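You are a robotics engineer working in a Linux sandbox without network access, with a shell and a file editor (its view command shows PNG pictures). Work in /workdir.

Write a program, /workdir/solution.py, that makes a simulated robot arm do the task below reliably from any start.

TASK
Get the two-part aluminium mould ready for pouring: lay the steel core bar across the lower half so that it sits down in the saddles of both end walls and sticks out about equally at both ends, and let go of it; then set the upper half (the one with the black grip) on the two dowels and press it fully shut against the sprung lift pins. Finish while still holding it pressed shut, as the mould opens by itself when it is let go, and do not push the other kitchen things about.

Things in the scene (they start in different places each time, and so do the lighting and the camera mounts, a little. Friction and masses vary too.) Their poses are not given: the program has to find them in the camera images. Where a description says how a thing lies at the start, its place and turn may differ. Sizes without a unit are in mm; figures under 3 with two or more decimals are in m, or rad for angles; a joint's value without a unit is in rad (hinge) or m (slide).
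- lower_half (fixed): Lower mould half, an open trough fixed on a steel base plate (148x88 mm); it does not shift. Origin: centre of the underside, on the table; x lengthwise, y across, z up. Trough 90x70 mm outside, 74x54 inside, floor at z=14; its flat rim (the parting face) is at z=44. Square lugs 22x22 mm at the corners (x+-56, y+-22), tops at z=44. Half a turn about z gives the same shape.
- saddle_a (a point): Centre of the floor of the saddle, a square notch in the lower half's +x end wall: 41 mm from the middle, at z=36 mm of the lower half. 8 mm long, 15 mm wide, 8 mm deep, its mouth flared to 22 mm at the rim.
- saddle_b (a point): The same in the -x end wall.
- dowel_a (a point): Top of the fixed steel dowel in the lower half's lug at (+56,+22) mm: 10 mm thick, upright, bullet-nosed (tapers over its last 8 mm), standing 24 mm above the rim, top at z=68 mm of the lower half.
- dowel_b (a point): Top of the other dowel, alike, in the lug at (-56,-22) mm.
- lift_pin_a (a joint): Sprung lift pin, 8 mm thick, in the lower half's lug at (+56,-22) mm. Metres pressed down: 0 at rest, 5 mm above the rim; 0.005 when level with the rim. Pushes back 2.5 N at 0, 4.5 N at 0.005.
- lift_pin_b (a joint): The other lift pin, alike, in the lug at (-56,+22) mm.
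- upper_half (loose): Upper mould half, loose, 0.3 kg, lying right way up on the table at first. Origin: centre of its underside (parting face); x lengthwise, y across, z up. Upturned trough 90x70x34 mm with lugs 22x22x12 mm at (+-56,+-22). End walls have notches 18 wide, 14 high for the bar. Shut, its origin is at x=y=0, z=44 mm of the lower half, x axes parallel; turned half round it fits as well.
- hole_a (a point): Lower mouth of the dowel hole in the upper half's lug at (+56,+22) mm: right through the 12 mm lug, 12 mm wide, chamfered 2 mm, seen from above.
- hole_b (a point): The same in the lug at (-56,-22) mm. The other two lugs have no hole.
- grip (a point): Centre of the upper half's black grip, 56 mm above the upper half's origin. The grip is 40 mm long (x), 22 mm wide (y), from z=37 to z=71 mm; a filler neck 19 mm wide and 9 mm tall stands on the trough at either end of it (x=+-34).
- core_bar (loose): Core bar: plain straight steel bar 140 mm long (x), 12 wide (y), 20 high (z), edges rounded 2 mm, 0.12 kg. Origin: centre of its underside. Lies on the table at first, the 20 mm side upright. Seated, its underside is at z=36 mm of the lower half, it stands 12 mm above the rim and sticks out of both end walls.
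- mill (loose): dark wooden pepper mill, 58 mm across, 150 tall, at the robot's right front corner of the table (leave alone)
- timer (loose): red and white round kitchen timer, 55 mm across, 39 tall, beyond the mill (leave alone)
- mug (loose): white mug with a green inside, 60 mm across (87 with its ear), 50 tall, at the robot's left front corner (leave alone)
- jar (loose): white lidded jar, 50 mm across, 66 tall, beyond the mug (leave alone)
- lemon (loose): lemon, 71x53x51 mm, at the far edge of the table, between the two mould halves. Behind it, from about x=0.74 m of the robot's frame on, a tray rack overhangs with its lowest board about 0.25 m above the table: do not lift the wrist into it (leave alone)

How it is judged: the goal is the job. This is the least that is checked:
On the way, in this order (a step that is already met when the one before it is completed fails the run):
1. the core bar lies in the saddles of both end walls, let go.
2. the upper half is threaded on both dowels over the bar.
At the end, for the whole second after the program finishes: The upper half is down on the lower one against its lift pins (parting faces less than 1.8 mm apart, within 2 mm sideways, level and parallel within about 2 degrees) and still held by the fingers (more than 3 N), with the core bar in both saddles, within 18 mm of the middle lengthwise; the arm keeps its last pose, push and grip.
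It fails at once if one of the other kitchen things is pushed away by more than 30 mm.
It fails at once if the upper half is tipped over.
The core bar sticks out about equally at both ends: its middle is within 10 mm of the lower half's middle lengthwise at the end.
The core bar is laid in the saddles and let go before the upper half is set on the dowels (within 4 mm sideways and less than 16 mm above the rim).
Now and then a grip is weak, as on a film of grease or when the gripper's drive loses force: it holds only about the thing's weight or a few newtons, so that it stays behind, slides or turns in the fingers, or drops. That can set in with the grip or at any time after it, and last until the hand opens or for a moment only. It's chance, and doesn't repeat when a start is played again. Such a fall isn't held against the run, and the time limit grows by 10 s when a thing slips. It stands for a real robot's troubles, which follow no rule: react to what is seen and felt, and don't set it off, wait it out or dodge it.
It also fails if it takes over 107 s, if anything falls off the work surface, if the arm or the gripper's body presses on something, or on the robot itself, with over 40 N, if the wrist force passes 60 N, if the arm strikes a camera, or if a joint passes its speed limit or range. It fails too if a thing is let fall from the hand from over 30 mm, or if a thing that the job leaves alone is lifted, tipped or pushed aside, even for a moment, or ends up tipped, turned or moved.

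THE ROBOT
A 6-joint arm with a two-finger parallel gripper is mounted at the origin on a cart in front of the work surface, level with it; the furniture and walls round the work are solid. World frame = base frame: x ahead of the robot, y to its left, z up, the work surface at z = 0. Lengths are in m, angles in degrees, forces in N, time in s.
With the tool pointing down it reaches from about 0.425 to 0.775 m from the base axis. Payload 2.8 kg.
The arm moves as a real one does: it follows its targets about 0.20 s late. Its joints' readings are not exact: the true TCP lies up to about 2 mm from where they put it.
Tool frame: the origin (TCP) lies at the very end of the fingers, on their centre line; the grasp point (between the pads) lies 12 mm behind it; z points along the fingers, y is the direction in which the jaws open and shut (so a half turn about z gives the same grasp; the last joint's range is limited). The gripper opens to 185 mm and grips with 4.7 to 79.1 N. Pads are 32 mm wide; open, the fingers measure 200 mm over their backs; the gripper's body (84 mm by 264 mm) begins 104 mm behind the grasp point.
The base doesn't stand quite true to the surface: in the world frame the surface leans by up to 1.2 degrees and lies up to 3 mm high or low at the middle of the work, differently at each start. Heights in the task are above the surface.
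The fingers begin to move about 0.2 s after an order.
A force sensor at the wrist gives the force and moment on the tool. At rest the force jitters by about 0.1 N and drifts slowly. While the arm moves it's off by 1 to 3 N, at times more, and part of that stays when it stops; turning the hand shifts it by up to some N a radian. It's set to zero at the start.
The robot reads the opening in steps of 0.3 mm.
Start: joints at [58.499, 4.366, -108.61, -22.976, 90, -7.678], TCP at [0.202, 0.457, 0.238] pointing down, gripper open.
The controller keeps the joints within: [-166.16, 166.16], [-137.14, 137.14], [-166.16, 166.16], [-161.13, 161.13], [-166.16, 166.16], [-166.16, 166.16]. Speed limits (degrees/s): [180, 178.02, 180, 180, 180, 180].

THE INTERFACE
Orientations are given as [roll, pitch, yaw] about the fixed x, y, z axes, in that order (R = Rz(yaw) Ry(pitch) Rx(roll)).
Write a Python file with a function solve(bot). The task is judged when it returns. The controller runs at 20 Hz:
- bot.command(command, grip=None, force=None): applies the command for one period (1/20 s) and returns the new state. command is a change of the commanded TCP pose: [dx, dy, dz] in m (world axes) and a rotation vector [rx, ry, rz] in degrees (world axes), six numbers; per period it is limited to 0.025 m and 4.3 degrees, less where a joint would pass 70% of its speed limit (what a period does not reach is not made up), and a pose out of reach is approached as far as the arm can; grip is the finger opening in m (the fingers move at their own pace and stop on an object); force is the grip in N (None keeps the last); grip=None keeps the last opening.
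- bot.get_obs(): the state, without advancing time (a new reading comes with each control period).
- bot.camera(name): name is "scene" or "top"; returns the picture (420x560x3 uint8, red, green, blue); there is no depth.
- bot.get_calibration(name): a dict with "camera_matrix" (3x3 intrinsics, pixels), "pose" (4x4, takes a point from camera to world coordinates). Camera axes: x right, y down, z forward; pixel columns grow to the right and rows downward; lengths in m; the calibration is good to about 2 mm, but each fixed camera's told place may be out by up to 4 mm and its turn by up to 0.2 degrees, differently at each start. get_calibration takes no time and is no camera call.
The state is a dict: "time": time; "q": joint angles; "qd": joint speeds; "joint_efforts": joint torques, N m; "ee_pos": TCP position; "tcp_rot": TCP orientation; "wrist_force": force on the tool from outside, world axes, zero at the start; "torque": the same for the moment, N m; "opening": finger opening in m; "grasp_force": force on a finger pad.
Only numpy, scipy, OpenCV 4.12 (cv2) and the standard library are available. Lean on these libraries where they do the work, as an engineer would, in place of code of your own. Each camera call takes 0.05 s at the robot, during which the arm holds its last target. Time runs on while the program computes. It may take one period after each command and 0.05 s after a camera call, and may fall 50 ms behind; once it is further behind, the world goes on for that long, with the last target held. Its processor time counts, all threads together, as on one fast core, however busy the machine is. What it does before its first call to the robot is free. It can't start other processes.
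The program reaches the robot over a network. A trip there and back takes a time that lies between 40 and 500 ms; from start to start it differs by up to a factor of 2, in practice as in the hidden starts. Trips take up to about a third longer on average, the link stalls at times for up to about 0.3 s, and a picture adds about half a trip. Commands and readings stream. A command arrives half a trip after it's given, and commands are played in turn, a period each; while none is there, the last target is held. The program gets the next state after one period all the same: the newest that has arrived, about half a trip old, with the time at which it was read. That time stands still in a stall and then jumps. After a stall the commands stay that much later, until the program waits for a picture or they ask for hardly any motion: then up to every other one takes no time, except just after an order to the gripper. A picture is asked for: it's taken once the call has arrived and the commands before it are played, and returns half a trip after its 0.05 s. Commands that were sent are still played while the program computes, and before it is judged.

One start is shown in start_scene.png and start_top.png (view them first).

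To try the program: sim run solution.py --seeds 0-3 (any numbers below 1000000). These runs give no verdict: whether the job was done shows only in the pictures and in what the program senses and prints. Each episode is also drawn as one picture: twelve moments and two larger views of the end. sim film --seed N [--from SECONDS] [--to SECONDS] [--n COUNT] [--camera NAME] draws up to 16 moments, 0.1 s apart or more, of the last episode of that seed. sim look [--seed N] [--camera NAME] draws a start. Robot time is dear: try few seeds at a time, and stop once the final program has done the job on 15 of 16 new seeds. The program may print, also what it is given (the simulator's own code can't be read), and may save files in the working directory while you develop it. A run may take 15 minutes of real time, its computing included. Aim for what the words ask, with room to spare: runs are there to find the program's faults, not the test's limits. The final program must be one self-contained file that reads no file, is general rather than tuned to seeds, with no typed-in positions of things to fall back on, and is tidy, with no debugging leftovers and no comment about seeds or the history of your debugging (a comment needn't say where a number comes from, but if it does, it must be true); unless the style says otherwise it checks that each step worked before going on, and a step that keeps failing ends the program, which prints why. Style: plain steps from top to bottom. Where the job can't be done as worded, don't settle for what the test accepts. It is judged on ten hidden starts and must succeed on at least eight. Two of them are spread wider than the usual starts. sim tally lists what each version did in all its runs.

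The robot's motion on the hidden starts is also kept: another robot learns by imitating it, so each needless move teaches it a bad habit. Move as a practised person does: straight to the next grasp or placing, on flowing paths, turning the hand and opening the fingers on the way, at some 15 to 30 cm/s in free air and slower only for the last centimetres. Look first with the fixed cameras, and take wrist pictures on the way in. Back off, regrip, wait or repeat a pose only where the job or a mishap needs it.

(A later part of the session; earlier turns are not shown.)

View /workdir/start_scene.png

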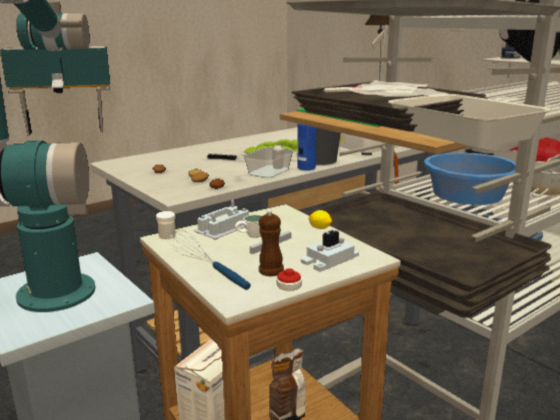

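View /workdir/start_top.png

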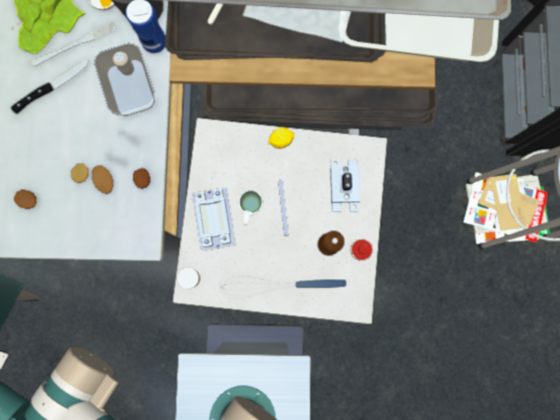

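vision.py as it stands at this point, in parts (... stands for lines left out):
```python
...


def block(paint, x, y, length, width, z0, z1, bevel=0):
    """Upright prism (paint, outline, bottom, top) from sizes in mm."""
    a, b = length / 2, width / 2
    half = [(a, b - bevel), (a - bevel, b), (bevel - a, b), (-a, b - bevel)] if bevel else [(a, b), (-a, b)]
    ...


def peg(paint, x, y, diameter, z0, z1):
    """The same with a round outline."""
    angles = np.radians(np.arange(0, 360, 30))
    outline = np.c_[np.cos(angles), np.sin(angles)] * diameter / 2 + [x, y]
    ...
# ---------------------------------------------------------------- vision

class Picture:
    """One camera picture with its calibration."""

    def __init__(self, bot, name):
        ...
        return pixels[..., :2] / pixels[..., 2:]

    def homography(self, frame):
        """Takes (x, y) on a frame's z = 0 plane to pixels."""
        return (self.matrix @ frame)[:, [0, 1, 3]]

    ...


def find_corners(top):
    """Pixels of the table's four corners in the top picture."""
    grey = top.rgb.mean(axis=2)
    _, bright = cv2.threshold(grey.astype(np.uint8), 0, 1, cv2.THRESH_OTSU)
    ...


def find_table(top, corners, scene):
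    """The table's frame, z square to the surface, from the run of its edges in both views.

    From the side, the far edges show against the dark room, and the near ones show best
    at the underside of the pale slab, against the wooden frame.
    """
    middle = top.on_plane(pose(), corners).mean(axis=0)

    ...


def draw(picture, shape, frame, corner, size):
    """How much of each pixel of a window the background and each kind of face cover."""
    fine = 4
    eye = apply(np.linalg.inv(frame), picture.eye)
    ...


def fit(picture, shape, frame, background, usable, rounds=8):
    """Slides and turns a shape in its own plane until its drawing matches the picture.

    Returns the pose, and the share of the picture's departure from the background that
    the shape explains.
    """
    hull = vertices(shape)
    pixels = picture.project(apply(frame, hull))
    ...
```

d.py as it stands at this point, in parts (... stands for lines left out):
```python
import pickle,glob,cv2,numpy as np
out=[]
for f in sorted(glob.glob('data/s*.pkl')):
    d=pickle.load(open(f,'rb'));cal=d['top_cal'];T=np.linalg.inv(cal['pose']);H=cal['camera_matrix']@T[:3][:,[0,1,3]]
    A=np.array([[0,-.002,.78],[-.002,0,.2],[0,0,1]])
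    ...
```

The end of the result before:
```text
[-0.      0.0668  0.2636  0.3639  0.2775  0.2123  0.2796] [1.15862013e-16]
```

```bash
cd /workdir; cat > solution.py <<'E'
"""Lay the core bar in the lower mould half, then press the upper half shut over it.

The parts are located by fitting drawings of them to the top picture; the side picture
gives the lean of the table. Whenever the fingers close or open, the hand is located in a
top picture too, which cancels the errors of the camera mount and the joint readings.
The last millimetres are done by feel.

Poses are 4x4 matrices in metres. The hand's frame is the tool's, turned so that z is up.
"""
import cv2
import numpy as np
from scipy.optimize import least_squares
from scipy.spatial.transform import Rotation

cv2.setNumThreads(1)

MM = 0.001
PERIOD = 0.05
ATTEMPTS = 6

# The workplace
REACH = (0.425, 0.775)
MAX_LEAN = 1.2              # degrees, of the table
RACK_X = 0.74
MILL_RADIUS, MILL_TOP = 29 * MM, 150 * MM
CLUTTER_TOP = 71 * MM       # of everything but the mill
SADDLE, RIM, PIN_TOP, DOWEL_TOP = 36 * MM, 44 * MM, 49 * MM, 68 * MM
BAR_LENGTH, BAR_WIDTH, BAR_HEIGHT = 140 * MM, 12 * MM, 20 * MM
GRIP_WIDTH = 22 * MM

# Handling
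SPEED, ACCELERATION = 0.28, 0.6
TURN_RADIUS = 0.25          # on a path, a turn of one radian counts as this many metres
CARRY_HEIGHT = 88 * MM      # of a load's underside, or of the empty fingertips
BAR_HOLD, UPPER_HOLD = 8 * MM, 44 * MM      # fingertips above the part's underside
BAR_FORCE, UPPER_FORCE = 12.0, 26.0
TOUCH_FORCE = 3.5
SHUT_FORCE = 15.0           # the lift pins give way at 9 N together
HEIGHT_TOLERANCE = 3.5 * MM


class Mishap(Exception):
    """Something went wrong that a fresh look and another try may put right."""


class Failure(Exception):
    """The job cannot be finished."""


# ---------------------------------------------------------------- geometry

def pose(x=0.0, y=0.0, z=0.0, roll=0.0, pitch=0.0, yaw=0.0):
    """Pose from metres and degrees."""
    frame = np.eye(4)
    frame[:3, :3] = Rotation.from_euler("xyz", [roll, pitch, yaw], degrees=True).as_matrix()
    frame[:3, 3] = x, y, z
    return frame


def apply(frame, points):
    return np.asarray(points) @ frame[:3, :3].T + frame[:3, 3]


def relative(base, frame):
    return np.linalg.inv(base) @ frame


def heading(frame):
    """Turn of a frame's x axis in degrees, within +-90, as every part fits either way round."""
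    return (np.degrees(np.arctan2(frame[1, 0], frame[0, 0])) + 90) % 180 - 90


def lined_up(base, frame, lengthwise, sideways, degrees):
    offset = relative(base, frame)
    return np.all(np.abs([*offset[:2, 3], heading(offset)]) < [lengthwise, sideways, degrees])


def to_vector(frame, origin):
    """A pose as six lengths that can be interpolated: its place and its turn from origin."""
    turn = Rotation.from_matrix(frame[:3, :3] @ origin[:3, :3].T)
    return np.r_[frame[:3, 3], turn.as_rotvec() * TURN_RADIUS]


def from_vector(vector, origin):
    frame = pose(*vector[:3])
    frame[:3, :3] = Rotation.from_rotvec(vector[3:] / TURN_RADIUS).as_matrix() @ origin[:3, :3]
    return frame


def lattice(xs, ys, zs):
    """All points with these coordinates, given in mm."""
    return np.stack(np.meshgrid(xs, ys, zs), axis=-1).reshape(-1, 3) * MM


def block(paint, x, y, length, width, z0, z1, bevel=0):
    """Upright prism (paint, outline, bottom, top) from sizes in mm."""
    a, b = length / 2, width / 2
    half = [(a, b), (-a, b)]
    if bevel:
        half = [(a, b - bevel), (a - bevel, b), (bevel - a, b), (-a, b - bevel)]
    return paint, (np.vstack([half, np.negative(half)]) + [x, y]) * MM, z0 * MM, z1 * MM


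def peg(paint, x, y, diameter, z0, z1):
    """The same with a round outline."""
    angles = np.radians(np.arange(0, 360, 30))
    outline = np.c_[np.cos(angles), np.sin(angles)] * diameter / 2 + [x, y]
    return paint, outline * MM, z0 * MM, z1 * MM


def vertices(shape):
    return np.vstack([np.c_[outline, np.full(len(outline), z)]
                      for _, outline, z0, z1 in shape for z in (z0, z1)])


# Shapes as they look from above. Faces of one paint that face the same way share a
# colour, which is estimated from the picture.
ENDS = (1, -1)
LOWER = ([block("plate", 0, 0, 148, 88, 0, 8), block("floor", 0, 0, 74, 54, 14, 14)]
         + [peg("screw", 69 * s, 0, 6, 9, 9) for s in ENDS]
         + [block(f"slope{s}", 0, 20 * s, 74, 14, 20, 20) for s in ENDS]
         + [block("body", 41 * s, 0, 8, 22, 8, 36) for s in ENDS]
         + [block("body", 0, 31 * s, 90, 8, 8, 44) for s in ENDS]
         + [block("body", 41 * s, 19 * t, 8, 18, 8, 44) for s in ENDS for t in ENDS]
         + [block("body", 56 * s, 22 * t, 22, 22, 8, 44) for s in ENDS for t in ENDS]
         + [peg("bore", 56 * s, -22 * s, 12, 44.1, 44.1) for s in ENDS]
         + [peg("pin", 56 * s, -22 * s, 8, 44, 49) for s in ENDS]
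         + [peg("dowel", 56 * s, 22 * s, 10, 44, 61) for s in ENDS]
         + [peg("nose", 56 * s, 22 * s, 4, 67, 67) for s in ENDS])
UPPER = ([block("body", 56 * s, 22 * t, 22, 22, 0, 12) for s in ENDS for t in ENDS]
         + [peg("hole", 56 * s, 22 * s, 13, 12.1, 12.1) for s in ENDS]
         + [block("body", 0, 0, 90, 70, 0, 34), block("foot", 0, 0, 45, 29, 34, 37)]
         + [peg("neck", 34 * s, 0, 19, 34, 43) for s in ENDS]
         + [peg("funnel", 34 * s, 0, 14, 43.1, 43.1) for s in ENDS]
         + [peg(f"sprue{s}", 34 * s, 0, 8, 43.2, 43.2) for s in ENDS]
         + [block("grip", 0, 0, 37, 19, 37, 68, bevel=3)]
         + [peg("screw", 11 * s, 0, 8, 71, 71) for s in ENDS])
BAR = [block("bar", 0, 0, 139, 10.5, 1, 19)]
FALLEN_BAR = [block("bar", 0, 0, 139, 18.5, 1, 11)]
HAND = [block("case", 0, 0, 51, 263, 128, 226), block("lid", 0, 0, 48, 255, 226.1, 226.1)]
WRIST_LINK = [block("arm", -90, 0, 270, 90, 230, 360)]
WRIST_JOINT = [block("arm", -330, -45, 360, 190, 220, 345)]

# Points on the outside of things, for keeping clear of the surroundings.
BAR_POINTS = lattice(np.linspace(-70, 70, 8), [-10, 10], [0])
UPPER_POINTS = lattice(np.linspace(-67, 67, 7), [-35, 35], [0])
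HAND_POINTS = np.vstack([lattice([-26, 26], np.linspace(-132, 132, 12), [116, 228]),
                         lattice([-58], [-15, 15], [112]),
                         lattice([-40, 40], [0], [250, 360])])
WRIST_JOINT_POINTS = lattice([-250, -212, -175], np.linspace(-130, 40, 5), [-55])


def arm_points(hand, opening):
    """Points on the fingers, the hand and the low-hanging wrist joint behind it."""
    fingers = lattice([-16, 0, 16], np.multiply(ENDS, opening / MM / 2 + 7.5), [0, 35, 70])
    wrist = apply(hand, [0, 0, 0.28])
    bearing = np.arctan2(wrist[1], wrist[0]) - np.arcsin(0.067 / np.hypot(*wrist[:2]))
    across = np.array([-np.sin(bearing), np.cos(bearing), 0])
    along = np.cross(across, hand[:3, 2])
    joint = wrist + WRIST_JOINT_POINTS @ [along / np.linalg.norm(along), across, [0, 0, 1]]
    return np.vstack([apply(hand, np.vstack([fingers, HAND_POINTS])), joint])


# ---------------------------------------------------------------- pictures

CELL, CELLS = 3 * MM, 180   # the plan view of the table


class Picture:
    """One camera picture with its calibration."""

    def __init__(self, bot, name):
        self.rgb = bot.camera(name).astype(np.float32)
        calibration = bot.get_calibration(name)
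        self.eye = calibration["pose"][:3, 3]
        self.matrix = calibration["camera_matrix"] @ np.linalg.inv(calibration["pose"])[:3]

    def project(self, points):
        pixels = np.asarray(points) @ self.matrix[:, :3].T + self.matrix[:, 3]
        return pixels[..., :2] / pixels[..., 2:]

    def homography(self, frame):
        """Takes (x, y) on a frame's z = 0 plane to pixels."""
        return (self.matrix @ frame)[:, [0, 1, 3]]

    def on_plane(self, frame, pixels):
        """The points of a frame's z = 0 plane that these pixels see, in that frame."""
        flat = cv2.perspectiveTransform(np.array([pixels], float),
                                        np.linalg.inv(self.homography(frame)))[0]
        return np.c_[flat, np.zeros(len(flat))]

    def plan_view(self, image, frame):
        """An image resampled on a grid that is centred on a frame's z = 0 plane."""
        cells = np.array([[CELL, 0, -CELL * CELLS / 2], [0, CELL, -CELL * CELLS / 2], [0, 0, 1]])
        return cv2.warpPerspective(image.astype(np.float32), self.homography(frame) @ cells,
                                   (CELLS, CELLS), flags=cv2.WARP_INVERSE_MAP | cv2.INTER_LINEAR)

    def mask(self, pixels, margin=0):
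        """The convex hull of some pixels, grown by a margin (shrunk if negative)."""
        hull = cv2.convexHull(np.int32(pixels.round()))
        mask = cv2.fillConvexPoly(np.zeros(self.rgb.shape[:2], np.uint8), hull, 1)
        grow = cv2.dilate if margin >= 0 else cv2.erode
        return grow(mask, np.ones((2 * abs(margin) + 1,) * 2, np.uint8)) > 0

    def silhouette(self, shape, frame, margin=1):
        return self.mask(self.project(apply(frame, vertices(shape))), margin)


def edge_points(image, start, end, inside):
    """Sub-pixel points where an image falls most steeply, going out across a line."""
    normal = np.array([end[1] - start[1], start[0] - end[0]]) / np.linalg.norm(end - start)
    normal *= np.sign(normal @ (start - inside))
    steps = np.arange(-10, 10.1, 0.5)
    bases = start + np.linspace(0.04, 0.96, 60)[:, None] * (end - start)
    grid = (bases[:, None] + steps[:, None] * normal).astype(np.float32)
    drops = np.clip(-np.gradient(cv2.remap(image, grid, None, cv2.INTER_LINEAR), axis=1), 0, None)
    drops *= np.abs(np.arange(len(steps)) - drops.argmax(axis=1)[:, None]) <= 3
    return bases + (drops @ steps / (drops.sum(axis=1) + 1e-6))[:, None] * normal


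def find_corners(top):
    """Pixels of the table's four corners in the top picture."""
    grey = top.rgb.mean(axis=2)
    _, bright = cv2.threshold(grey.astype(np.uint8), 0, 1, cv2.THRESH_OTSU)
    bright = cv2.morphologyEx(bright, cv2.MORPH_OPEN, np.ones((9, 9), np.uint8))
    outlines, _ = cv2.findContours(bright, cv2.RETR_EXTERNAL, cv2.CHAIN_APPROX_SIMPLE)
    ahead = tuple(top.project([np.mean(REACH), 0, 0]))
    outline = max(outlines, key=lambda c: cv2.pointPolygonTest(cv2.convexHull(c), ahead, True))
    rough = cv2.boxPoints(cv2.minAreaRect(outline)).astype(float)
    lines = []
    for i in range(4):
        points = edge_points(grey, rough[i - 1], rough[i], rough.mean(axis=0))
        dx, dy, x, y = cv2.fitLine(points, cv2.DIST_WELSCH, 0.5, 0.01, 0.01).ravel()
        lines.append(np.cross([x, y, 1], [x + dx, y + dy, 1]))
    corners = np.cross(lines, np.roll(lines, -1, axis=0))
    return corners[:, :2] / corners[:, 2:]


def find_table(top, corners, scene):
    """The table's frame, z square to the surface, from the run of its edges in both views.

    From the side, the far edges show against the dark room, and the near ones show best
    at the underside of the pale slab, against the wooden frame.
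    """
    middle = top.on_plane(pose(), corners).mean(axis=0)

    def seen_from_side(roll, pitch, depth):
        table = pose(*middle, roll, pitch)
        return scene.project(apply(table, top.on_plane(table, corners) - [0, 0, depth]))

    level, below = seen_from_side(0, 0, 0), seen_from_side(0, 0, 12 * MM)
    centre = level.mean(axis=0)
    near = [level[i - 1, 1] + level[i, 1] > 2 * centre[1] for i in range(4)]
    red, green, blue = cv2.split(scene.rgb)
    paleness = blue - red * np.median((blue / (red + 1))[scene.mask(level)])
    edges = [edge_points(paleness, below[i - 1], below[i], centre) if near[i]
             else edge_points(green, level[i - 1], level[i], centre) for i in range(4)]

    def misfit(unknowns):
        roll, pitch, slab, *slide = unknowns
        outlines = seen_from_side(roll, pitch, 0), seen_from_side(roll, pitch, slab * MM)
        errors = [unknowns / [1.5, 1.5, 100, 4, 4]]
        for i, points in enumerate(edges):
            ends = outlines[int(near[i])] + slide
            dx, dy = ends[i] - ends[i - 1]
            errors.append((points - ends[i]) @ [dy, -dx] / np.hypot(dx, dy))
        return np.concatenate(errors)

    unknowns = np.zeros(5)
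    for loss in "soft_l1", "cauchy":
        unknowns = least_squares(misfit, unknowns, loss=loss, f_scale=0.4, xtol=1e-3).x
    return pose(*middle, *np.clip(unknowns[:2], -MAX_LEAN, MAX_LEAN))


def bare_surface(picture, inside):
    """How the table would look with nothing on it: a smooth fit to its plainest pixels."""
    v, u = np.indices(inside.shape, np.float32) / 100
    terms = np.dstack([u ** i * v ** j for i in range(4) for j in range(4 - i)])
    samples, colours = terms[inside][::7].astype(float), picture.rgb[inside][::7]
    error = colours - np.median(colours, axis=0)
    for _ in range(6):
        oddness = np.abs(error[:, 2] - error[:, 0]) + np.abs(error.mean(axis=1))
        bare = oddness <= np.quantile(oddness, 0.65)
        weights = np.linalg.lstsq(samples[bare], colours[bare], rcond=None)[0]
        error = colours - samples @ weights
    return np.clip(terms @ weights, 30, 255).astype(np.float32)


def search(picture, evidence, plane, length, width):
    """Rough pose, in a plane, of a rectangle (mm) with evidence inside and none around it."""
    plan = picture.plan_view(evidence, plane)
    radius = int(np.hypot(length, width) * MM / CELL / 2) + 3
    x, y = np.meshgrid(*[np.arange(-radius, radius + 1) * CELL] * 2)
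    found = []
    for yaw in range(-90, 90, 5):
        c, s = np.cos(np.radians(yaw)), np.sin(np.radians(yaw))
        outside = np.maximum(np.abs(c * x + s * y) - length * MM / 2,
                             np.abs(c * y - s * x) - width * MM / 2) / CELL
        kernel = np.clip(-2 * outside, -1, 1) * (outside < 3)
        score = cv2.filter2D(plan, -1, kernel / kernel[kernel > 0].sum(),
                             borderType=cv2.BORDER_CONSTANT)
        _, peak, _, cell = cv2.minMaxLoc(score)
        found.append((peak, cell, yaw))
    _, cell, yaw = max(found)
    return plane @ pose(*(np.array(cell) - CELLS / 2) * CELL, yaw=yaw)


def draw(picture, shape, frame, corner, size):
    """How much of each pixel of a window the background and each kind of face cover."""
    fine = 4
    eye = apply(np.linalg.inv(frame), picture.eye)
    faces = []
    for prism in shape:
        paint, outline, z0, z1 = prism
        count = len(outline)
        pixels = (picture.project(apply(frame, vertices([prism]))) - corner + 0.5) * fine - 0.5
        pixels = np.round(pixels * 16).astype(np.int32)
        faces.append((z1, 1, (paint, "top"), pixels[count:]))
        for i in range(count if z1 > z0 else 0):
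            j = (i + 1) % count
            dx, dy = outline[j] - outline[i]
            if dy * (eye[0] - outline[i, 0]) > dx * (eye[1] - outline[i, 1]):
                side = (np.sign(dx), np.sign(dy)) if count == 4 else "round"
                faces.append((z1, 0, (paint, side), pixels[[i, j, j + count, i + count]]))
    labels, kinds = np.zeros((size[1] * fine, size[0] * fine), np.uint8), {}
    for _, _, kind, pixels in sorted(faces, key=lambda face: face[:2]):
        cv2.fillConvexPoly(labels, pixels, kinds.setdefault(kind, len(kinds) + 1), shift=4)
    layers = [cv2.resize(cv2.compare(labels, k, cv2.CMP_EQ), size, interpolation=cv2.INTER_AREA)
              for k in range(len(kinds) + 1)]
    return cv2.GaussianBlur(np.dstack(layers) / np.float32(255), (5, 5), 0.7)


def fit(picture, shape, frame, background, usable):
    """Slides and turns a shape in its own plane until its drawing matches the picture.

    Returns the pose and the match: the share of the picture's difference from the
    background that the shape explains.
    """
    pixels = picture.project(apply(frame, vertices(shape))).astype(int)
    corner, end = np.maximum(pixels.min(axis=0) - 7, 0), pixels.max(axis=0) + 8
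    window = np.s_[corner[1]:end[1], corner[0]:end[0]]
    seen, behind, usable = picture.rgb[window], background[window], usable[window]
    size = seen.shape[1::-1]
    grid = np.dstack(np.meshgrid(np.arange(size[0]), np.arange(size[1]))) + corner
    middle = pose(z=vertices(shape)[:, 2].mean())
    trust = np.ones(usable.shape, np.float32)
    for _ in range(16):
        cover = draw(picture, shape, frame, corner, size)
        near = cv2.dilate((cover[..., 0] < 0.9).view(np.uint8), np.ones((5, 5), np.uint8))
        used = usable & (near > 0)
        if used.sum() < 30:
            return frame, 0.0

        # The faces' colours, then how far to trust each pixel.
        rest = seen - cover[..., :1] * behind
        faces, weight = cover[used][:, 1:], trust[used][:, None]
        colours = np.linalg.solve(faces.T @ (weight * faces) + 0.01 * np.eye(faces.shape[1]),
                                  faces.T @ (weight * rest[used]) + 0.01 * behind.mean(axis=(0, 1)))
        error = rest - cover[..., 1:] @ colours
        square = (error ** 2).sum(axis=2)
        trust = 1 / (1 + square / (6 * np.median(square[used]) + 200))

        # One Gauss-Newton step, in mm and degrees.
        across, down = (slope[used][:, 1:] @ colours + slope[used][:, :1] * behind[used]
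                        for slope in np.gradient(cover, axis=(1, 0)))
        points = picture.on_plane(frame @ middle, grid[used])
        flows = [picture.project(apply(frame @ middle @ nudge, points)) - grid[used]
                 for nudge in (pose(x=MM), pose(y=MM), pose(yaw=1))]
        jacobian = np.array([-(across * f[:, :1] + down * f[:, 1:]).ravel() for f in flows])
        weighted = jacobian * np.repeat(trust[used], 3)
        step = np.linalg.solve(weighted @ jacobian.T + 50 * np.eye(3), weighted @ error[used].ravel())
        step = np.clip(step, -3, 3)
        frame = frame @ pose(step[0] * MM, step[1] * MM, yaw=step[2])
        if np.abs(step).max() < 0.05:
            break
    return frame, 1 - square[used].sum() / (((seen - behind)[used] ** 2).sum() + 1)


# ---------------------------------------------------------------- the workplace

class Workplace:
    """Where things are, as the top camera has it; `correction` turns that into arm poses."""

    def __init__(self, top, scene):
        corners = find_corners(top)
        self.table = find_table(top, corners, scene)
        self.inside = top.mask(corners, -2)
        self.surface = self.background = bare_surface(top, self.inside)
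        self.correction = self.mould_correction = pose()
        self.lower = None
        self.survey(top)
        self.upper_home = self.upper

    def survey(self, picture):
        """Finds everything in a top picture that the arm is out of."""
        self.view = picture
        shade = cv2.GaussianBlur(picture.rgb, (3, 3), 0.6) / self.surface
        red, green, blue = cv2.split(shade)
        metal = np.clip((blue - (red + green) / 2) / 0.06, 0, 1) * (red > 0.6)
        brown = (red < 0.7) & (red - blue > 0.05) & (red > green) & self.inside
        black = (green < 0.5) & (np.abs(blue - red) < 0.1) & ~brown & self.inside

        self.mill = search(picture, brown, self.table @ pose(z=0.06), 56, 56)
        self.find_upper(metal, black)
        free = self.inside & ~picture.silhouette(UPPER, self.upper)
        if self.lower is None:
            self.find_lower(metal, free)
        if self.upper_lies == "on the table":
            change = np.clip(np.abs(picture.rgb - self.background).max(axis=2) / 10 - 0.7, 0, 1)
            self.find_bar(np.where(picture.silhouette(LOWER, self.lower), change, metal), free)

        things = (np.abs(shade - 1).max(axis=2) > 0.06) | (metal > 0.6)
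        things &= self.inside & ~picture.silhouette(FALLEN_BAR, self.bar, 2)
        things = cv2.morphologyEx(things.view(np.uint8), cv2.MORPH_OPEN, np.ones((3, 3), np.uint8))
        bare = picture.plan_view(things, self.table) < 0.5
        self.gaps = cv2.distanceTransform(bare.view(np.uint8), cv2.DIST_L2, 5) * CELL

    def find_upper(self, metal, black):
        picture = self.view
        grip = search(picture, black, self.table @ pose(z=0.06), 40, 22) @ pose(z=-0.06)
        if self.lower is not None and lined_up(self.lower, grip, 0.11, 0.065, 91):
            height = PIN_TOP + 0.06
            grip = search(picture, black, self.table @ pose(z=height), 40, 22) @ pose(z=-0.06)
            threaded = self.lower @ pose(z=PIN_TOP)
            self.upper, self.upper_lies = grip, "askew"
            if lined_up(threaded, grip, 4 * MM, 4 * MM, 15):
                frame, match = fit(picture, UPPER, threaded, self.background, self.inside)
                if match > 0.85 and lined_up(threaded, frame, 2.5 * MM, 2.5 * MM, 2.5):
                    self.upper, self.upper_lies = threaded, "on the dowels"
            return
        around = picture.silhouette([peg("", 0, 0, 160, 0, 40)], grip) & self.inside
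        rough = search(picture, np.maximum(metal, black) * around, self.table @ pose(z=0.03), 128, 68)
        rough = grip @ pose(yaw=heading(rough) - heading(grip))
        self.upper, match = fit(picture, UPPER, rough, self.background, self.inside)
        self.upper_lies = "on the table"
        if match < 0.6:
            raise Failure("the upper half is not to be seen the right way up")
        if match < 0.88 and self.lower is not None:
            self.upper, self.upper_lies = grip, "askew"

    def find_lower(self, metal, free):
        picture = self.view
        rough = search(picture, metal * free, self.table @ pose(z=0.01), 148, 88)
        self.lower, match = fit(picture, LOWER, rough @ pose(z=-0.01), self.surface, free)
        if match < 0.5:
            raise Failure("the lower half is not to be seen")
        empty_mould = picture.silhouette(LOWER, self.lower)[..., None]
        self.background = np.where(empty_mould, picture.rgb, self.surface)

    def find_bar(self, evidence, free):
        picture = self.view
        if self.bar_is_seated(picture, free):
            self.bar, self.bar_lies = self.lower @ pose(z=SADDLE), "in the saddles"
            return
        rough = search(picture, evidence * free, self.table @ pose(z=0.01), 140, 16)
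        along = apply(relative(self.lower, rough), lattice(np.linspace(-60, 60, 7), [0], [0]))
        over_mould = np.all(np.abs(along[:, :2]) < [0.067, 0.038], axis=1)
        height = RIM - 4 * MM if over_mould[3] else RIM / 4 if over_mould.any() else 0
        rough = search(picture, evidence * free, self.table @ pose(z=height + 0.01), 140, 16)
        (upright, match), (fallen, fallen_match) = (
            fit(picture, shape, rough @ pose(z=-0.01), self.background, free)
            for shape in (BAR, FALLEN_BAR))
        if max(match, fallen_match) < 0.2:
            raise Failure("the core bar is not to be seen")
        self.bar = upright if match > fallen_match else fallen
        self.bar_lies = "askew" if height else "upright" if match > fallen_match else "on its side"

    def bar_is_seated(self, picture, usable):
        seat = self.lower @ pose(z=SADDLE)
        frame, match = fit(picture, BAR, seat, self.background, usable)
        _, fallen_match = fit(picture, FALLEN_BAR, frame @ pose(z=6 * MM), self.background, usable)
        return match > max(0.4, fallen_match) and lined_up(seat, frame, 7 * MM, 3.5 * MM, 4)

    def sight_hand(self, picture, hand, bearing):
        """Renews the correction from where the hand shows. Returns the pixels it leaves free."""
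        link = pose(*hand[:3, 3], yaw=bearing)
        link[:2, 3] += 0.28 * hand[:2, 2]
        usable = ~(picture.silhouette(WRIST_LINK, link, 2) | picture.silhouette(WRIST_JOINT, link, 2))
        seen, match = fit(picture, HAND, hand, self.view.rgb, usable)
        if match > 0.9 and lined_up(hand, seen, 15 * MM, 15 * MM, 1.5):
            self.correction = pose(*(hand - seen)[:2, 3])
        return usable & ~picture.silhouette(HAND + [block("arm", -15, 0, 90, 50, 0, 130)], seen, 2)

    def height(self, frame):
        return relative(self.table, frame)[2, 3]

    def raised(self, frame, distance):
        return pose(*self.table[:3, 2] * distance) @ frame

    def room(self, points, among_clutter=False):
        """Distance that points have to spare from mill and rack, beyond a safe margin."""
        x, y, z = apply(np.linalg.inv(self.correction @ self.table), points).T
        mill_x, mill_y = relative(self.table, self.mill)[:2, 3]
        spare = [np.maximum(np.hypot(x - mill_x, y - mill_y) - MILL_RADIUS - 15 * MM,
                            z - MILL_TOP - 6 * MM),
                 RACK_X - 12 * MM - points[:, 0]]
        if among_clutter:
            column, row = np.clip(np.round(np.array([x, y]) / CELL + CELLS / 2), 0, CELLS - 1)
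            gaps = self.gaps[row.astype(int), column.astype(int)]
            spare.append(np.maximum(gaps - 6 * MM, z - CLUTTER_TOP - 3 * MM))
        return np.min(spare)

    def choose_grasp(self, part, destination, height, opening, slides, among_clutter=False):
        """The plainest hand pose, in the part's frame, that has room at both ends of a carry."""
        options = sorted(((slide, lean) for slide in slides for lean in range(-20, 21, 5)),
                         key=lambda option: abs(option[0]) / 2 + abs(option[1]))
        grasps = [pose(slide * MM, 0, height + abs(lean) * 0.2 * MM, pitch=lean)
                  for slide, lean in options]
        rooms = []
        for grasp in grasps:
            rooms.append(min(self.room(arm_points(part @ grasp, opening), among_clutter),
                             self.room(arm_points(destination @ grasp, opening))))
            if rooms[-1] >= 0:
                return grasp
        rooms = np.array(rooms)
        return grasps[np.argmax(rooms > rooms.max() - 2 * MM)]

    def route(self, start, goal, height, opening, load=np.empty((0, 3))):
        """The two corners of a way up, across and down, high enough to pass the mill."""
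        first = self.raised(start, max(0, height - self.height(start)))
        second = self.raised(goal, max(0, height - self.height(goal)))
        ends = to_vector(first, first), to_vector(second, first)
        hands = [from_vector(vector, first) for vector in np.linspace(*ends, 16)]
        points = np.vstack([np.vstack([arm_points(hand, opening), apply(hand, load)])
                            for hand in hands])
        near = np.hypot(*(points - apply(self.correction, self.mill[:3, 3]))[:, :2].T)
        lowest = apply(np.linalg.inv(self.table), points[near < MILL_RADIUS + 20 * MM])[:, 2]
        extra = max(0, MILL_TOP + 15 * MM - lowest.min(initial=np.inf))
        return [self.raised(first, extra), self.raised(second, extra)]


# ---------------------------------------------------------------- the arm

class Arm:
    """Streams hand poses to the robot and watches what the fingers hold."""

    def __init__(self, bot):
        self.bot = bot
        self.states = [bot.get_obs()]
        self.target = self.hand
        self.opening, self.force = self.state["opening"], BAR_FORCE
        self.held_width = None

    @property
    def state(self):
        return self.states[-1]

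    @property
    def hand(self):
        return pose(*self.state["ee_pos"], *self.state["tcp_rot"]) @ pose(roll=180)

    def step(self, target):
        turn = Rotation.from_matrix(target[:3, :3] @ self.target[:3, :3].T).as_rotvec(degrees=True)
        command = np.r_[(target - self.target)[:3, 3], turn]
        self.states.append(self.bot.command(command, grip=self.opening, force=self.force))
        self.target = target
        if self.held_width and self.state["opening"] < self.held_width - 5 * MM:
            self.held_width = None
            raise Mishap("the part slipped out of the fingers")

    def hold(self, seconds):
        for _ in range(round(seconds / PERIOD)):
            self.step(self.target)

    def look(self):
        picture = Picture(self.bot, "top")
        self.states.append(self.bot.get_obs())
        return picture

    def move(self, waypoints, end_speed=0.0, rounding=25 * MM, on_the_way=None):
        """One flowing move with rounded corners; the fingers go to `on_the_way` once clear."""
        origin = self.target
        nodes = [to_vector(frame, origin) for frame in [origin, *waypoints]]
        u = np.linspace(0, 1, 20)[:, None]
        path = [nodes[0]]
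        for before, corner, after in zip(nodes, nodes[1:], nodes[2:]):
            a, b = (corner + (n - corner) * min(0.5, rounding / (np.linalg.norm(n - corner) + 1e-9))
                    for n in (before, after))
            path.append((1 - u) ** 2 * a + 2 * u * (1 - u) * corner + u ** 2 * b)
        path = np.vstack([*path, nodes[-1]])
        arc = np.r_[0, np.cumsum(np.linalg.norm(np.diff(path, axis=0), axis=1) + 1e-9)]
        along, ds = np.linspace(0, arc[-1], 300, retstep=True)
        path = np.column_stack([np.interp(along, arc, column) for column in path.T])
        bend = np.linalg.norm(np.gradient(np.gradient(path, ds, axis=0), ds, axis=0), axis=1)
        limit = np.minimum(SPEED ** 2, 1.5 * ACCELERATION / (bend + 1e-6))
        limit[[0, -1]] = 0, end_speed ** 2
        speed = np.sqrt((limit + 2 * ACCELERATION * np.abs(along - along[:, None])).min(axis=1))
        times = np.r_[0, np.cumsum(2 * ds / (speed[1:] + speed[:-1]))]
        for t in np.linspace(0, times[-1], int(times[-1] / PERIOD) + 2)[1:]:
            if on_the_way and t > min(0.3, times[-1] / 2):
                self.opening = on_the_way
            self.step(from_vector(np.array([np.interp(t, times, c) for c in path.T]), origin))

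    def feel_down(self, goal, up, press, firm=False, depth=8 * MM):
        """Lowers the hand towards and past a pose until it bears on something with `press` N.

        Readings come late, so the target only ever runs a few millimetres ahead of the hand,
        which bounds the force through the arm's own give. Sideways forces are yielded to.
        A firm push waits until the hand has come to rest. Returns its height above the goal.
        """
        zero = np.median([state["wrist_force"] for state in self.states[-5:]], axis=0)
        level = start = up @ (self.target - goal)[:3, 3]
        aside = (self.target - goal)[:3, 3] - level * up
        lead, pushing, trail = 4 * MM, 0.0, []
        for _ in range(round(12 / PERIOD)):
            height = up @ (self.state["ee_pos"] - goal[:3, 3])
            if height > start:
                zero += 0.2 * (self.state["wrist_force"] - zero)
            force = self.state["wrist_force"] - zero
            bearing = up @ force
            sideways = force - bearing * up
            trail.append((self.state["time"], height))
            earlier = [z for t, z in trail if t < self.state["time"] - 0.25]
            at_rest = bool(earlier) and abs(earlier[-1] - height) < 0.2 * MM
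            pushing = pushing + PERIOD if bearing > press else 0.0
            if firm:
                landed = pushing and at_rest and (np.linalg.norm(sideways) < 5 or pushing > 2)
            else:
                landed = pushing and (height < HEIGHT_TOLERANCE or at_rest)
            if landed or height < -depth:
                return height

            excess = np.linalg.norm(sideways) - 2
            if excess > 0:
                aside = aside + sideways / (excess + 2) * min(0.22 * excess, 4) * MM * PERIOD
            if at_rest and TOUCH_FORCE < bearing < press + 2:
                lead += 2 * MM * PERIOD
            floor = height - lead
            if bearing < TOUCH_FORCE:
                floor = min(floor, max(height - 9 * MM, 0), start - 8 * MM)
            if bearing > press + 15:
                level += 3 * MM * PERIOD
            else:
                level = np.clip(floor, level - (20 * MM if level > 4 * MM else 10 * MM) * PERIOD, level)
            self.step(pose(*(aside + level * up)) @ goal)
        raise Failure("the hand does not come to rest on anything")


# ---------------------------------------------------------------- handling

LOOKOUT = pose(0.38, 0.32, 0.2, yaw=30)     # a hand pose that leaves the table in view


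def look_again(arm, place):
    arm.move(place.route(arm.target, LOOKOUT, 0.12, arm.opening) + [LOOKOUT])
    arm.hold(0.2)
    place.survey(arm.look())


def reach(arm, place, hand, opening, by_feel=False):
    """Brings the open fingers down to a grasp; by feel, they stop short on whatever is there."""
    route = place.route(arm.target, hand, max(CARRY_HEIGHT, place.height(hand) + 0.05), opening)
    if by_feel:
        arm.move(route + [place.raised(hand, 25 * MM)], end_speed=0.02, on_the_way=opening)
        height = arm.feel_down(hand, place.table[:3, 2], TOUCH_FORCE, depth=0)
        arm.move([place.raised(hand, height + 1.5 * MM if height > 0 else 0)])
    else:
        arm.move(route + [hand], on_the_way=opening)
    arm.hold(0.2)


def grip(arm, place, widths, force):
    """Closes on a part of one of these widths. Returns a picture and its unhidden pixels."""
    opening = arm.opening
    for _ in range(3):
        arm.opening, arm.force = 0.0, force
        arm.hold(0.4)
        picture = arm.look()
        visible = place.sight_hand(picture, arm.hand, arm.state["q"][0])
        for _ in range(12):
            if arm.state["grasp_force"] > 0.7 * force:
                break
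            arm.hold(PERIOD)
        width = min(widths, key=lambda w: abs(w - arm.state["opening"]))
        if abs(width - arm.state["opening"]) < 2.5 * MM and arm.state["grasp_force"] > 0.7 * force:
            arm.held_width = width
            return picture, visible
        empty = arm.state["opening"] < min(widths) / 2
        let_go(arm, opening)
        if empty:
            break
    raise Mishap("the fingers got no firm hold")


def let_go(arm, opening, unload=True):
    """Opens the fingers where the hand is, taking off any push so that it does not lurch."""
    arm.held_width, arm.opening = None, opening
    arm.step(pose(z=max(0, (arm.hand - arm.target)[2, 3]) * 0.7) @ arm.target)
    arm.hold(0.3)


def carry(arm, place, part_in_hand, load, destination, approach, spare=0.0):
    """Takes the held part to a little above its destination. Returns the hand's goal there."""
    goal = destination @ np.linalg.inv(part_in_hand)
    height = CARRY_HEIGHT + spare + place.height(goal) - place.height(destination)
    route = place.route(arm.target, goal, height, arm.held_width, apply(part_in_hand, load))
    arm.move(route + [place.raised(goal, approach + spare)], end_speed=0.02, rounding=20 * MM)
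    return goal


def held_pose(arm, part):
    """The part in the hand's frame, once the jaws have centred and squared it."""
    seen = relative(arm.hand, part)
    lean = np.degrees(np.arctan2(seen[0, 2], seen[2, 2]))
    return pose(seen[0, 3], 0, seen[2, 3], pitch=lean)


def set_down(arm, place, part_in_hand, load, spot, opening):
    """Puts the held part on the table by feel, however it hangs in the fingers."""
    goal = carry(arm, place, part_in_hand, load, spot, 10 * MM, spare=25 * MM)
    arm.feel_down(goal, place.table[:3, 2], 10, firm=True, depth=25 * MM)
    let_go(arm, opening)


# ---------------------------------------------------------------- the job

def lay_bar(arm, place):
    """Picks the bar up, lays it in the saddles and lets go."""
    askew = place.bar_lies == "askew"
    opening = (46 if askew else 36) * MM
    bar, seat = place.correction @ place.bar, place.lower @ pose(z=SADDLE)
    grasp = place.choose_grasp(bar, place.correction @ seat, 4 * MM if askew else BAR_HOLD, opening,
                               slides=range(-15, 16, 5), among_clutter=not askew)
    reach(arm, place, bar @ grasp, opening, by_feel=askew)
    grip(arm, place, (BAR_WIDTH, BAR_HEIGHT), BAR_FORCE)
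    in_hand = held_pose(arm, place.correction @ place.bar)
    if arm.held_width == BAR_HEIGHT:
        stand_bar_up(arm, place, in_hand)
        raise Mishap("the bar was lying on its side")

    goal = carry(arm, place, in_hand, BAR_POINTS, place.correction @ seat, 13 * MM,
                 spare=20 * MM if askew else 0)
    height = arm.feel_down(goal, place.table[:3, 2], TOUCH_FORCE, firm=askew)
    let_go(arm, 28 * MM)
    place.sight_hand(arm.look(), arm.hand, arm.state["q"][0])
    place.mould_correction = place.correction
    if abs(height) > HEIGHT_TOLERANCE:
        raise Mishap("the bar did not land at the height of the saddles")


def close_mould(arm, place):
    """Picks the upper half up, threads it on the dowels and presses it shut."""
    opening = 42 * MM
    shut = place.mould_correction @ place.lower @ pose(z=RIM)
    upper = place.correction @ place.upper
    grasp = place.choose_grasp(upper, shut, UPPER_HOLD, opening, slides=[0])
    reach(arm, place, upper @ grasp, opening)
    picture, visible = grip(arm, place, [GRIP_WIDTH], UPPER_FORCE)
    in_hand = held_pose(arm, place.correction @ place.upper)

    if place.upper_lies == "on the table":
        in_view = visible[picture.silhouette(BAR, place.lower @ pose(z=SADDLE))].mean()
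        if in_view > 0.5 and not place.bar_is_seated(picture, visible):
            let_go(arm, opening)
            raise Mishap("the bar is not seen in the saddles")
        goal = carry(arm, place, in_hand, UPPER_POINTS, shut, DOWEL_TOP - RIM + 9 * MM)
    else:
        goal = pose(*(arm.hand - shut @ np.linalg.inv(in_hand))[:2, 3]) @ shut @ np.linalg.inv(in_hand)

    height = arm.feel_down(goal, place.table[:3, 2], SHUT_FORCE, firm=True, depth=16 * MM)
    if height < HEIGHT_TOLERANCE and height > -16 * MM and arm.state["grasp_force"] > UPPER_FORCE / 3:
        return
    if height > DOWEL_TOP - RIM - 6 * MM:
        set_down(arm, place, in_hand, UPPER_POINTS, place.correction @ place.upper_home, opening)
        raise Mishap("the upper half stopped on top of the dowels")
    let_go(arm, opening)
    raise Mishap("the upper half is not held shut")


def stand_bar_up(arm, place, in_hand=None):
    raise Failure("todo")


def solve(bot):
    try:
        place = Workplace(Picture(bot, "top"), Picture(bot, "scene"))
        arm = Arm(bot)
        for _ in range(ATTEMPTS):
            try:
                if place.bar_lies != "in the saddles":
                    lay_bar(arm, place)
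                close_mould(arm, place)
                print("The mould is held shut over the core bar.")
                return
            except Mishap as mishap:
                print(f"Looking again: {mishap}.")
                look_again(arm, place)
        raise Failure(f"no success in {ATTEMPTS} attempts")
    except Failure as failure:
        print(f"Stopping: {failure}.")
E
cat > t7.py <<'E'
import pickle,glob,time,sys
from solution import *
import solution
np.set_printoptions(suppress=True,precision=2,linewidth=200)
class Fake:
    def __init__(s,d): s.d=d
    def camera(s,n): return s.d[n]
    def get_calibration(s,n): return s.d[n+'_cal']
M=[];_f=solution.fit
def f2(*a):
    r=_f(*a);M.append(round(float(r[1]),2));return r
solution.fit=f2
if __name__=='__main__':
  out=[]
  for f in sorted(glob.glob('data/s*.pkl')):
    b=Fake(pickle.load(open(f,'rb')));t0=time.process_time();M.clear()
    P=Workplace(Picture(b,'top'),Picture(b,'scene'));t1=time.process_time()
    seat=P.lower@pose(z=SADDLE)
    g=P.choose_grasp(P.bar,seat,BAR_HOLD,.036,range(-15,16,5),True);h=P.choose_grasp(P.upper,P.lower@pose(z=RIM),UPPER_HOLD,.042,[0])
    r=P.route(P.upper@h,P.lower@pose(z=RIM)@h,.132,.022,UPPER_POINTS-[0,0,.044])
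    r2=P.route(P.bar@g,seat@g,.096,.012,BAR_POINTS-[0,0,.008])
    pit=lambda g:int(round(np.degrees(np.arcsin(g[0,2]))))
    print(f[6:9],M,P.bar_lies,P.upper_lies,P.mill[:2,3],'bar',g[0,3],pit(g),round(P.room(arm_points(P.bar@g,.036),True)*1000),'up',pit(h),round(P.room(arm_points(P.upper@h,.042))*1000),round(P.height(r[0]),3),round(P.height(r2[0]),3),round(t1-t0,2),round(time.process_time()-t1,2))
    im=P.view.plan_view(P.view.rgb,P.table);im[P.gaps==0]=im[P.gaps==0]*[1,.5,.5]
    for p in arm_points(P.bar@g,.036):
        q=apply(np.linalg.inv(P.table),p)
        if q[2]<.17: cv2.circle(im,np.int32(np.round(q[:2]/CELL+CELLS/2)),0,(0,0,255),-1)
    cv2.circle(im,np.int32(np.round(relative(P.table,P.mill)[:2,3]/CELL+CELLS/2)),10,(0,255,0),1)
    out.append(im.transpose(1,0,2)[::-1,::-1,::-1])
  cv2.imwrite('v.png',cv2.resize(np.vstack([np.hstack(out[i:i+7]) for i in range(0,28,7)]).astype(np.uint8),None,fx=1.55,fy=1.55))
E
OMP_NUM_THREADS=1 python3 t7.py
```

View /workdir/v.png

```text
000 [0.98, 0.87, -593.22, -1483.12, 0.75, 0.64] upright on the table [ 0.36 -0.26] bar 0.0 0 33 up 0 94 0.132 0.096 0.45 0.01
001 [0.98, 0.95, -1084.56, -1168.4, 0.94, 0.85] upright on the table [ 0.4  -0.23] bar 0.0 0 44 up 0 74 0.132 0.096 0.42 0.01
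002 [0.98, 0.95, -599.02, -703.52, 0.82, 0.77] upright on the table [ 0.37 -0.27] bar 0.0 0 50 up 0 77 0.132 0.096 0.42 0.01
003 [0.97, 0.91, -1478.13, -1774.17, 0.89, 0.74] upright on the table [ 0.36 -0.27] bar 0.0 0 50 up 0 43 0.132 0.096 0.41 0.01
004 [0.98, 0.87, -736.2, -296.7, 0.93, 0.86] upright on the table [ 0.39 -0.23] bar 0.0 0 25 up 0 83 0.132 0.096 0.42 0.01
005 [0.98, 0.91, -1269.37, -624.59, 0.9, 0.77] upright on the table [ 0.39 -0.23] bar 0.0 0 50 up 0 6 0.132 0.096 0.42 0.01
006 [0.98, 0.9, -202.73, -155.85, 0.89, 0.79] upright on the table [ 0.4  -0.16] bar 0.0 0 12 up 0 47 0.209 0.096 0.4 0.01
007 [0.98, 0.94, -917.45, -236.14, 0.97, 0.85] upright on the table [ 0.36 -0.27] bar 0.0 0 7 up 0 93 0.132 0.096 0.43 0.01
008 [0.98, 0.87, -778.77, -1180.58, 0.9, 0.65] upright on the table [ 0.43 -0.15] bar 0.0 0 9 up 0 61 0.132 0.096 0.42 0.01
009 [0.98, 0.91, -720.8, -241.59, 0.97, 0.82] upright on the table [ 0.39 -0.22] bar 0.0 0 30 up 0 27 0.132 0.096 0.42 0.01
010 [0.98, 0.91, -3091.77, -6058.57, 0.93, 0.81] upright on the table [ 0.39 -0.23] bar 0.0 0 11 up 0 58 0.132 0.096 0.4 0.01
011 [0.98, 0.94, -710.56, -665.84, 0.79, 0.7] upright on the table [ 0.35 -0.28] bar 0.0 0 46 up 0 88 0.132 0.096 0.43 0.01
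012 [0.98, 0.91, -1706.45, -587.02, 0.92, 0.66] upright on the table [ 0.35 -0.27] bar 0.0 0 33 up 0 188 0.132 0.096 0.41 0.01
013 [0.98, 0.89, -2678.47, -3553.87, 0.83, 0.81] upright on the table [ 0.37 -0.26] bar 0.0 0 25 up 0 42 0.132 0.096 0.42 0.0
014 [0.98, 0.93, -960.68, -1007.05, 0.9, 0.75] upright on the table [ 0.4  -0.26] bar 0.0 0 6 up 0 149 0.132 0.096 0.42 0.01
015 [0.98, 0.9, -407.15, -504.87, 0.88, 0.83] upright on the table [ 0.37 -0.28] bar 0.0 0 13 up 0 70 0.132 0.096 0.46 0.01
016 [0.98, 0.93, -628.08, -815.16, 0.83, 0.78] upright on the table [ 0.36 -0.26] bar 0.0 0 30 up 0 66 0.132 0.096 0.47 0.01
017 [0.98, 0.92, -1635.95, -1460.31, 0.94, 0.81] upright on the table [ 0.38 -0.24] bar -0.005 0 1 up 0 23 0.132 0.096 0.46 0.01
018 [0.98, 0.92, -1020.51, -2035.51, 0.87, 0.76] upright on the table [ 0.4  -0.24] bar 0.0 0 33 up 0 148 0.132 0.096 0.44 0.01
019 [0.98, 0.92, -894.28, -532.7, 0.88, 0.85] upright on the table [ 0.5  -0.26] bar 0.0 0 29 up 0 40 0.132 0.096 0.42 0.01
020 [0.97, 0.92, -244.4, -320.36, 0.5, 0.45] upright on the table [ 0.35 -0.28] bar 0.0 0 47 up 0 77 0.132 0.096 0.41 0.01
021 [0.98, 0.93, -1184.18, -848.36, 0.96, 0.85] upright on the table [ 0.36 -0.27] bar 0.0 0 50 up 0 81 0.132 0.096 0.46 0.01
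022 [0.98, 0.89, -387.33, -567.83, 0.9, 0.72] upright on the table [ 0.38 -0.26] bar 0.0 0 50 up 0 78 0.132 0.096 0.46 0.01
023 [0.98, 0.94, -263.27, -300.18, 0.8, 0.62] upright on the table [ 0.4  -0.15] bar 0.0 0 13 up 0 99 0.132 0.096 0.47 0.01
024 [0.98, 0.89, -1581.48, -649.03, 0.84, 0.81] upright on the table [ 0.36 -0.27] bar 0.0 0 15 up 0 65 0.132 0.096 0.48 0.01
025 [0.98, 0.93, -669.92, -831.73, 0.91, 0.81] upright on the table [ 0.36 -0.28] bar 0.0 0 9 up 0 48 0.132 0.096 0.48 0.01
026 [0.98, 0.92, -921.14, -313.01, 0.93, 0.83] upright on the table [ 0.36 -0.27] bar 0.005 5 3 up 0 65 0.132 0.096 0.48 0.01
027 [0.98, 0.95, -2492.21, -2853.65, 0.85, 0.76] upright on the table [ 0.48 -0.13] bar 0.0 20 1 up 0 40 0.209 0.19 0.44 0.01
```

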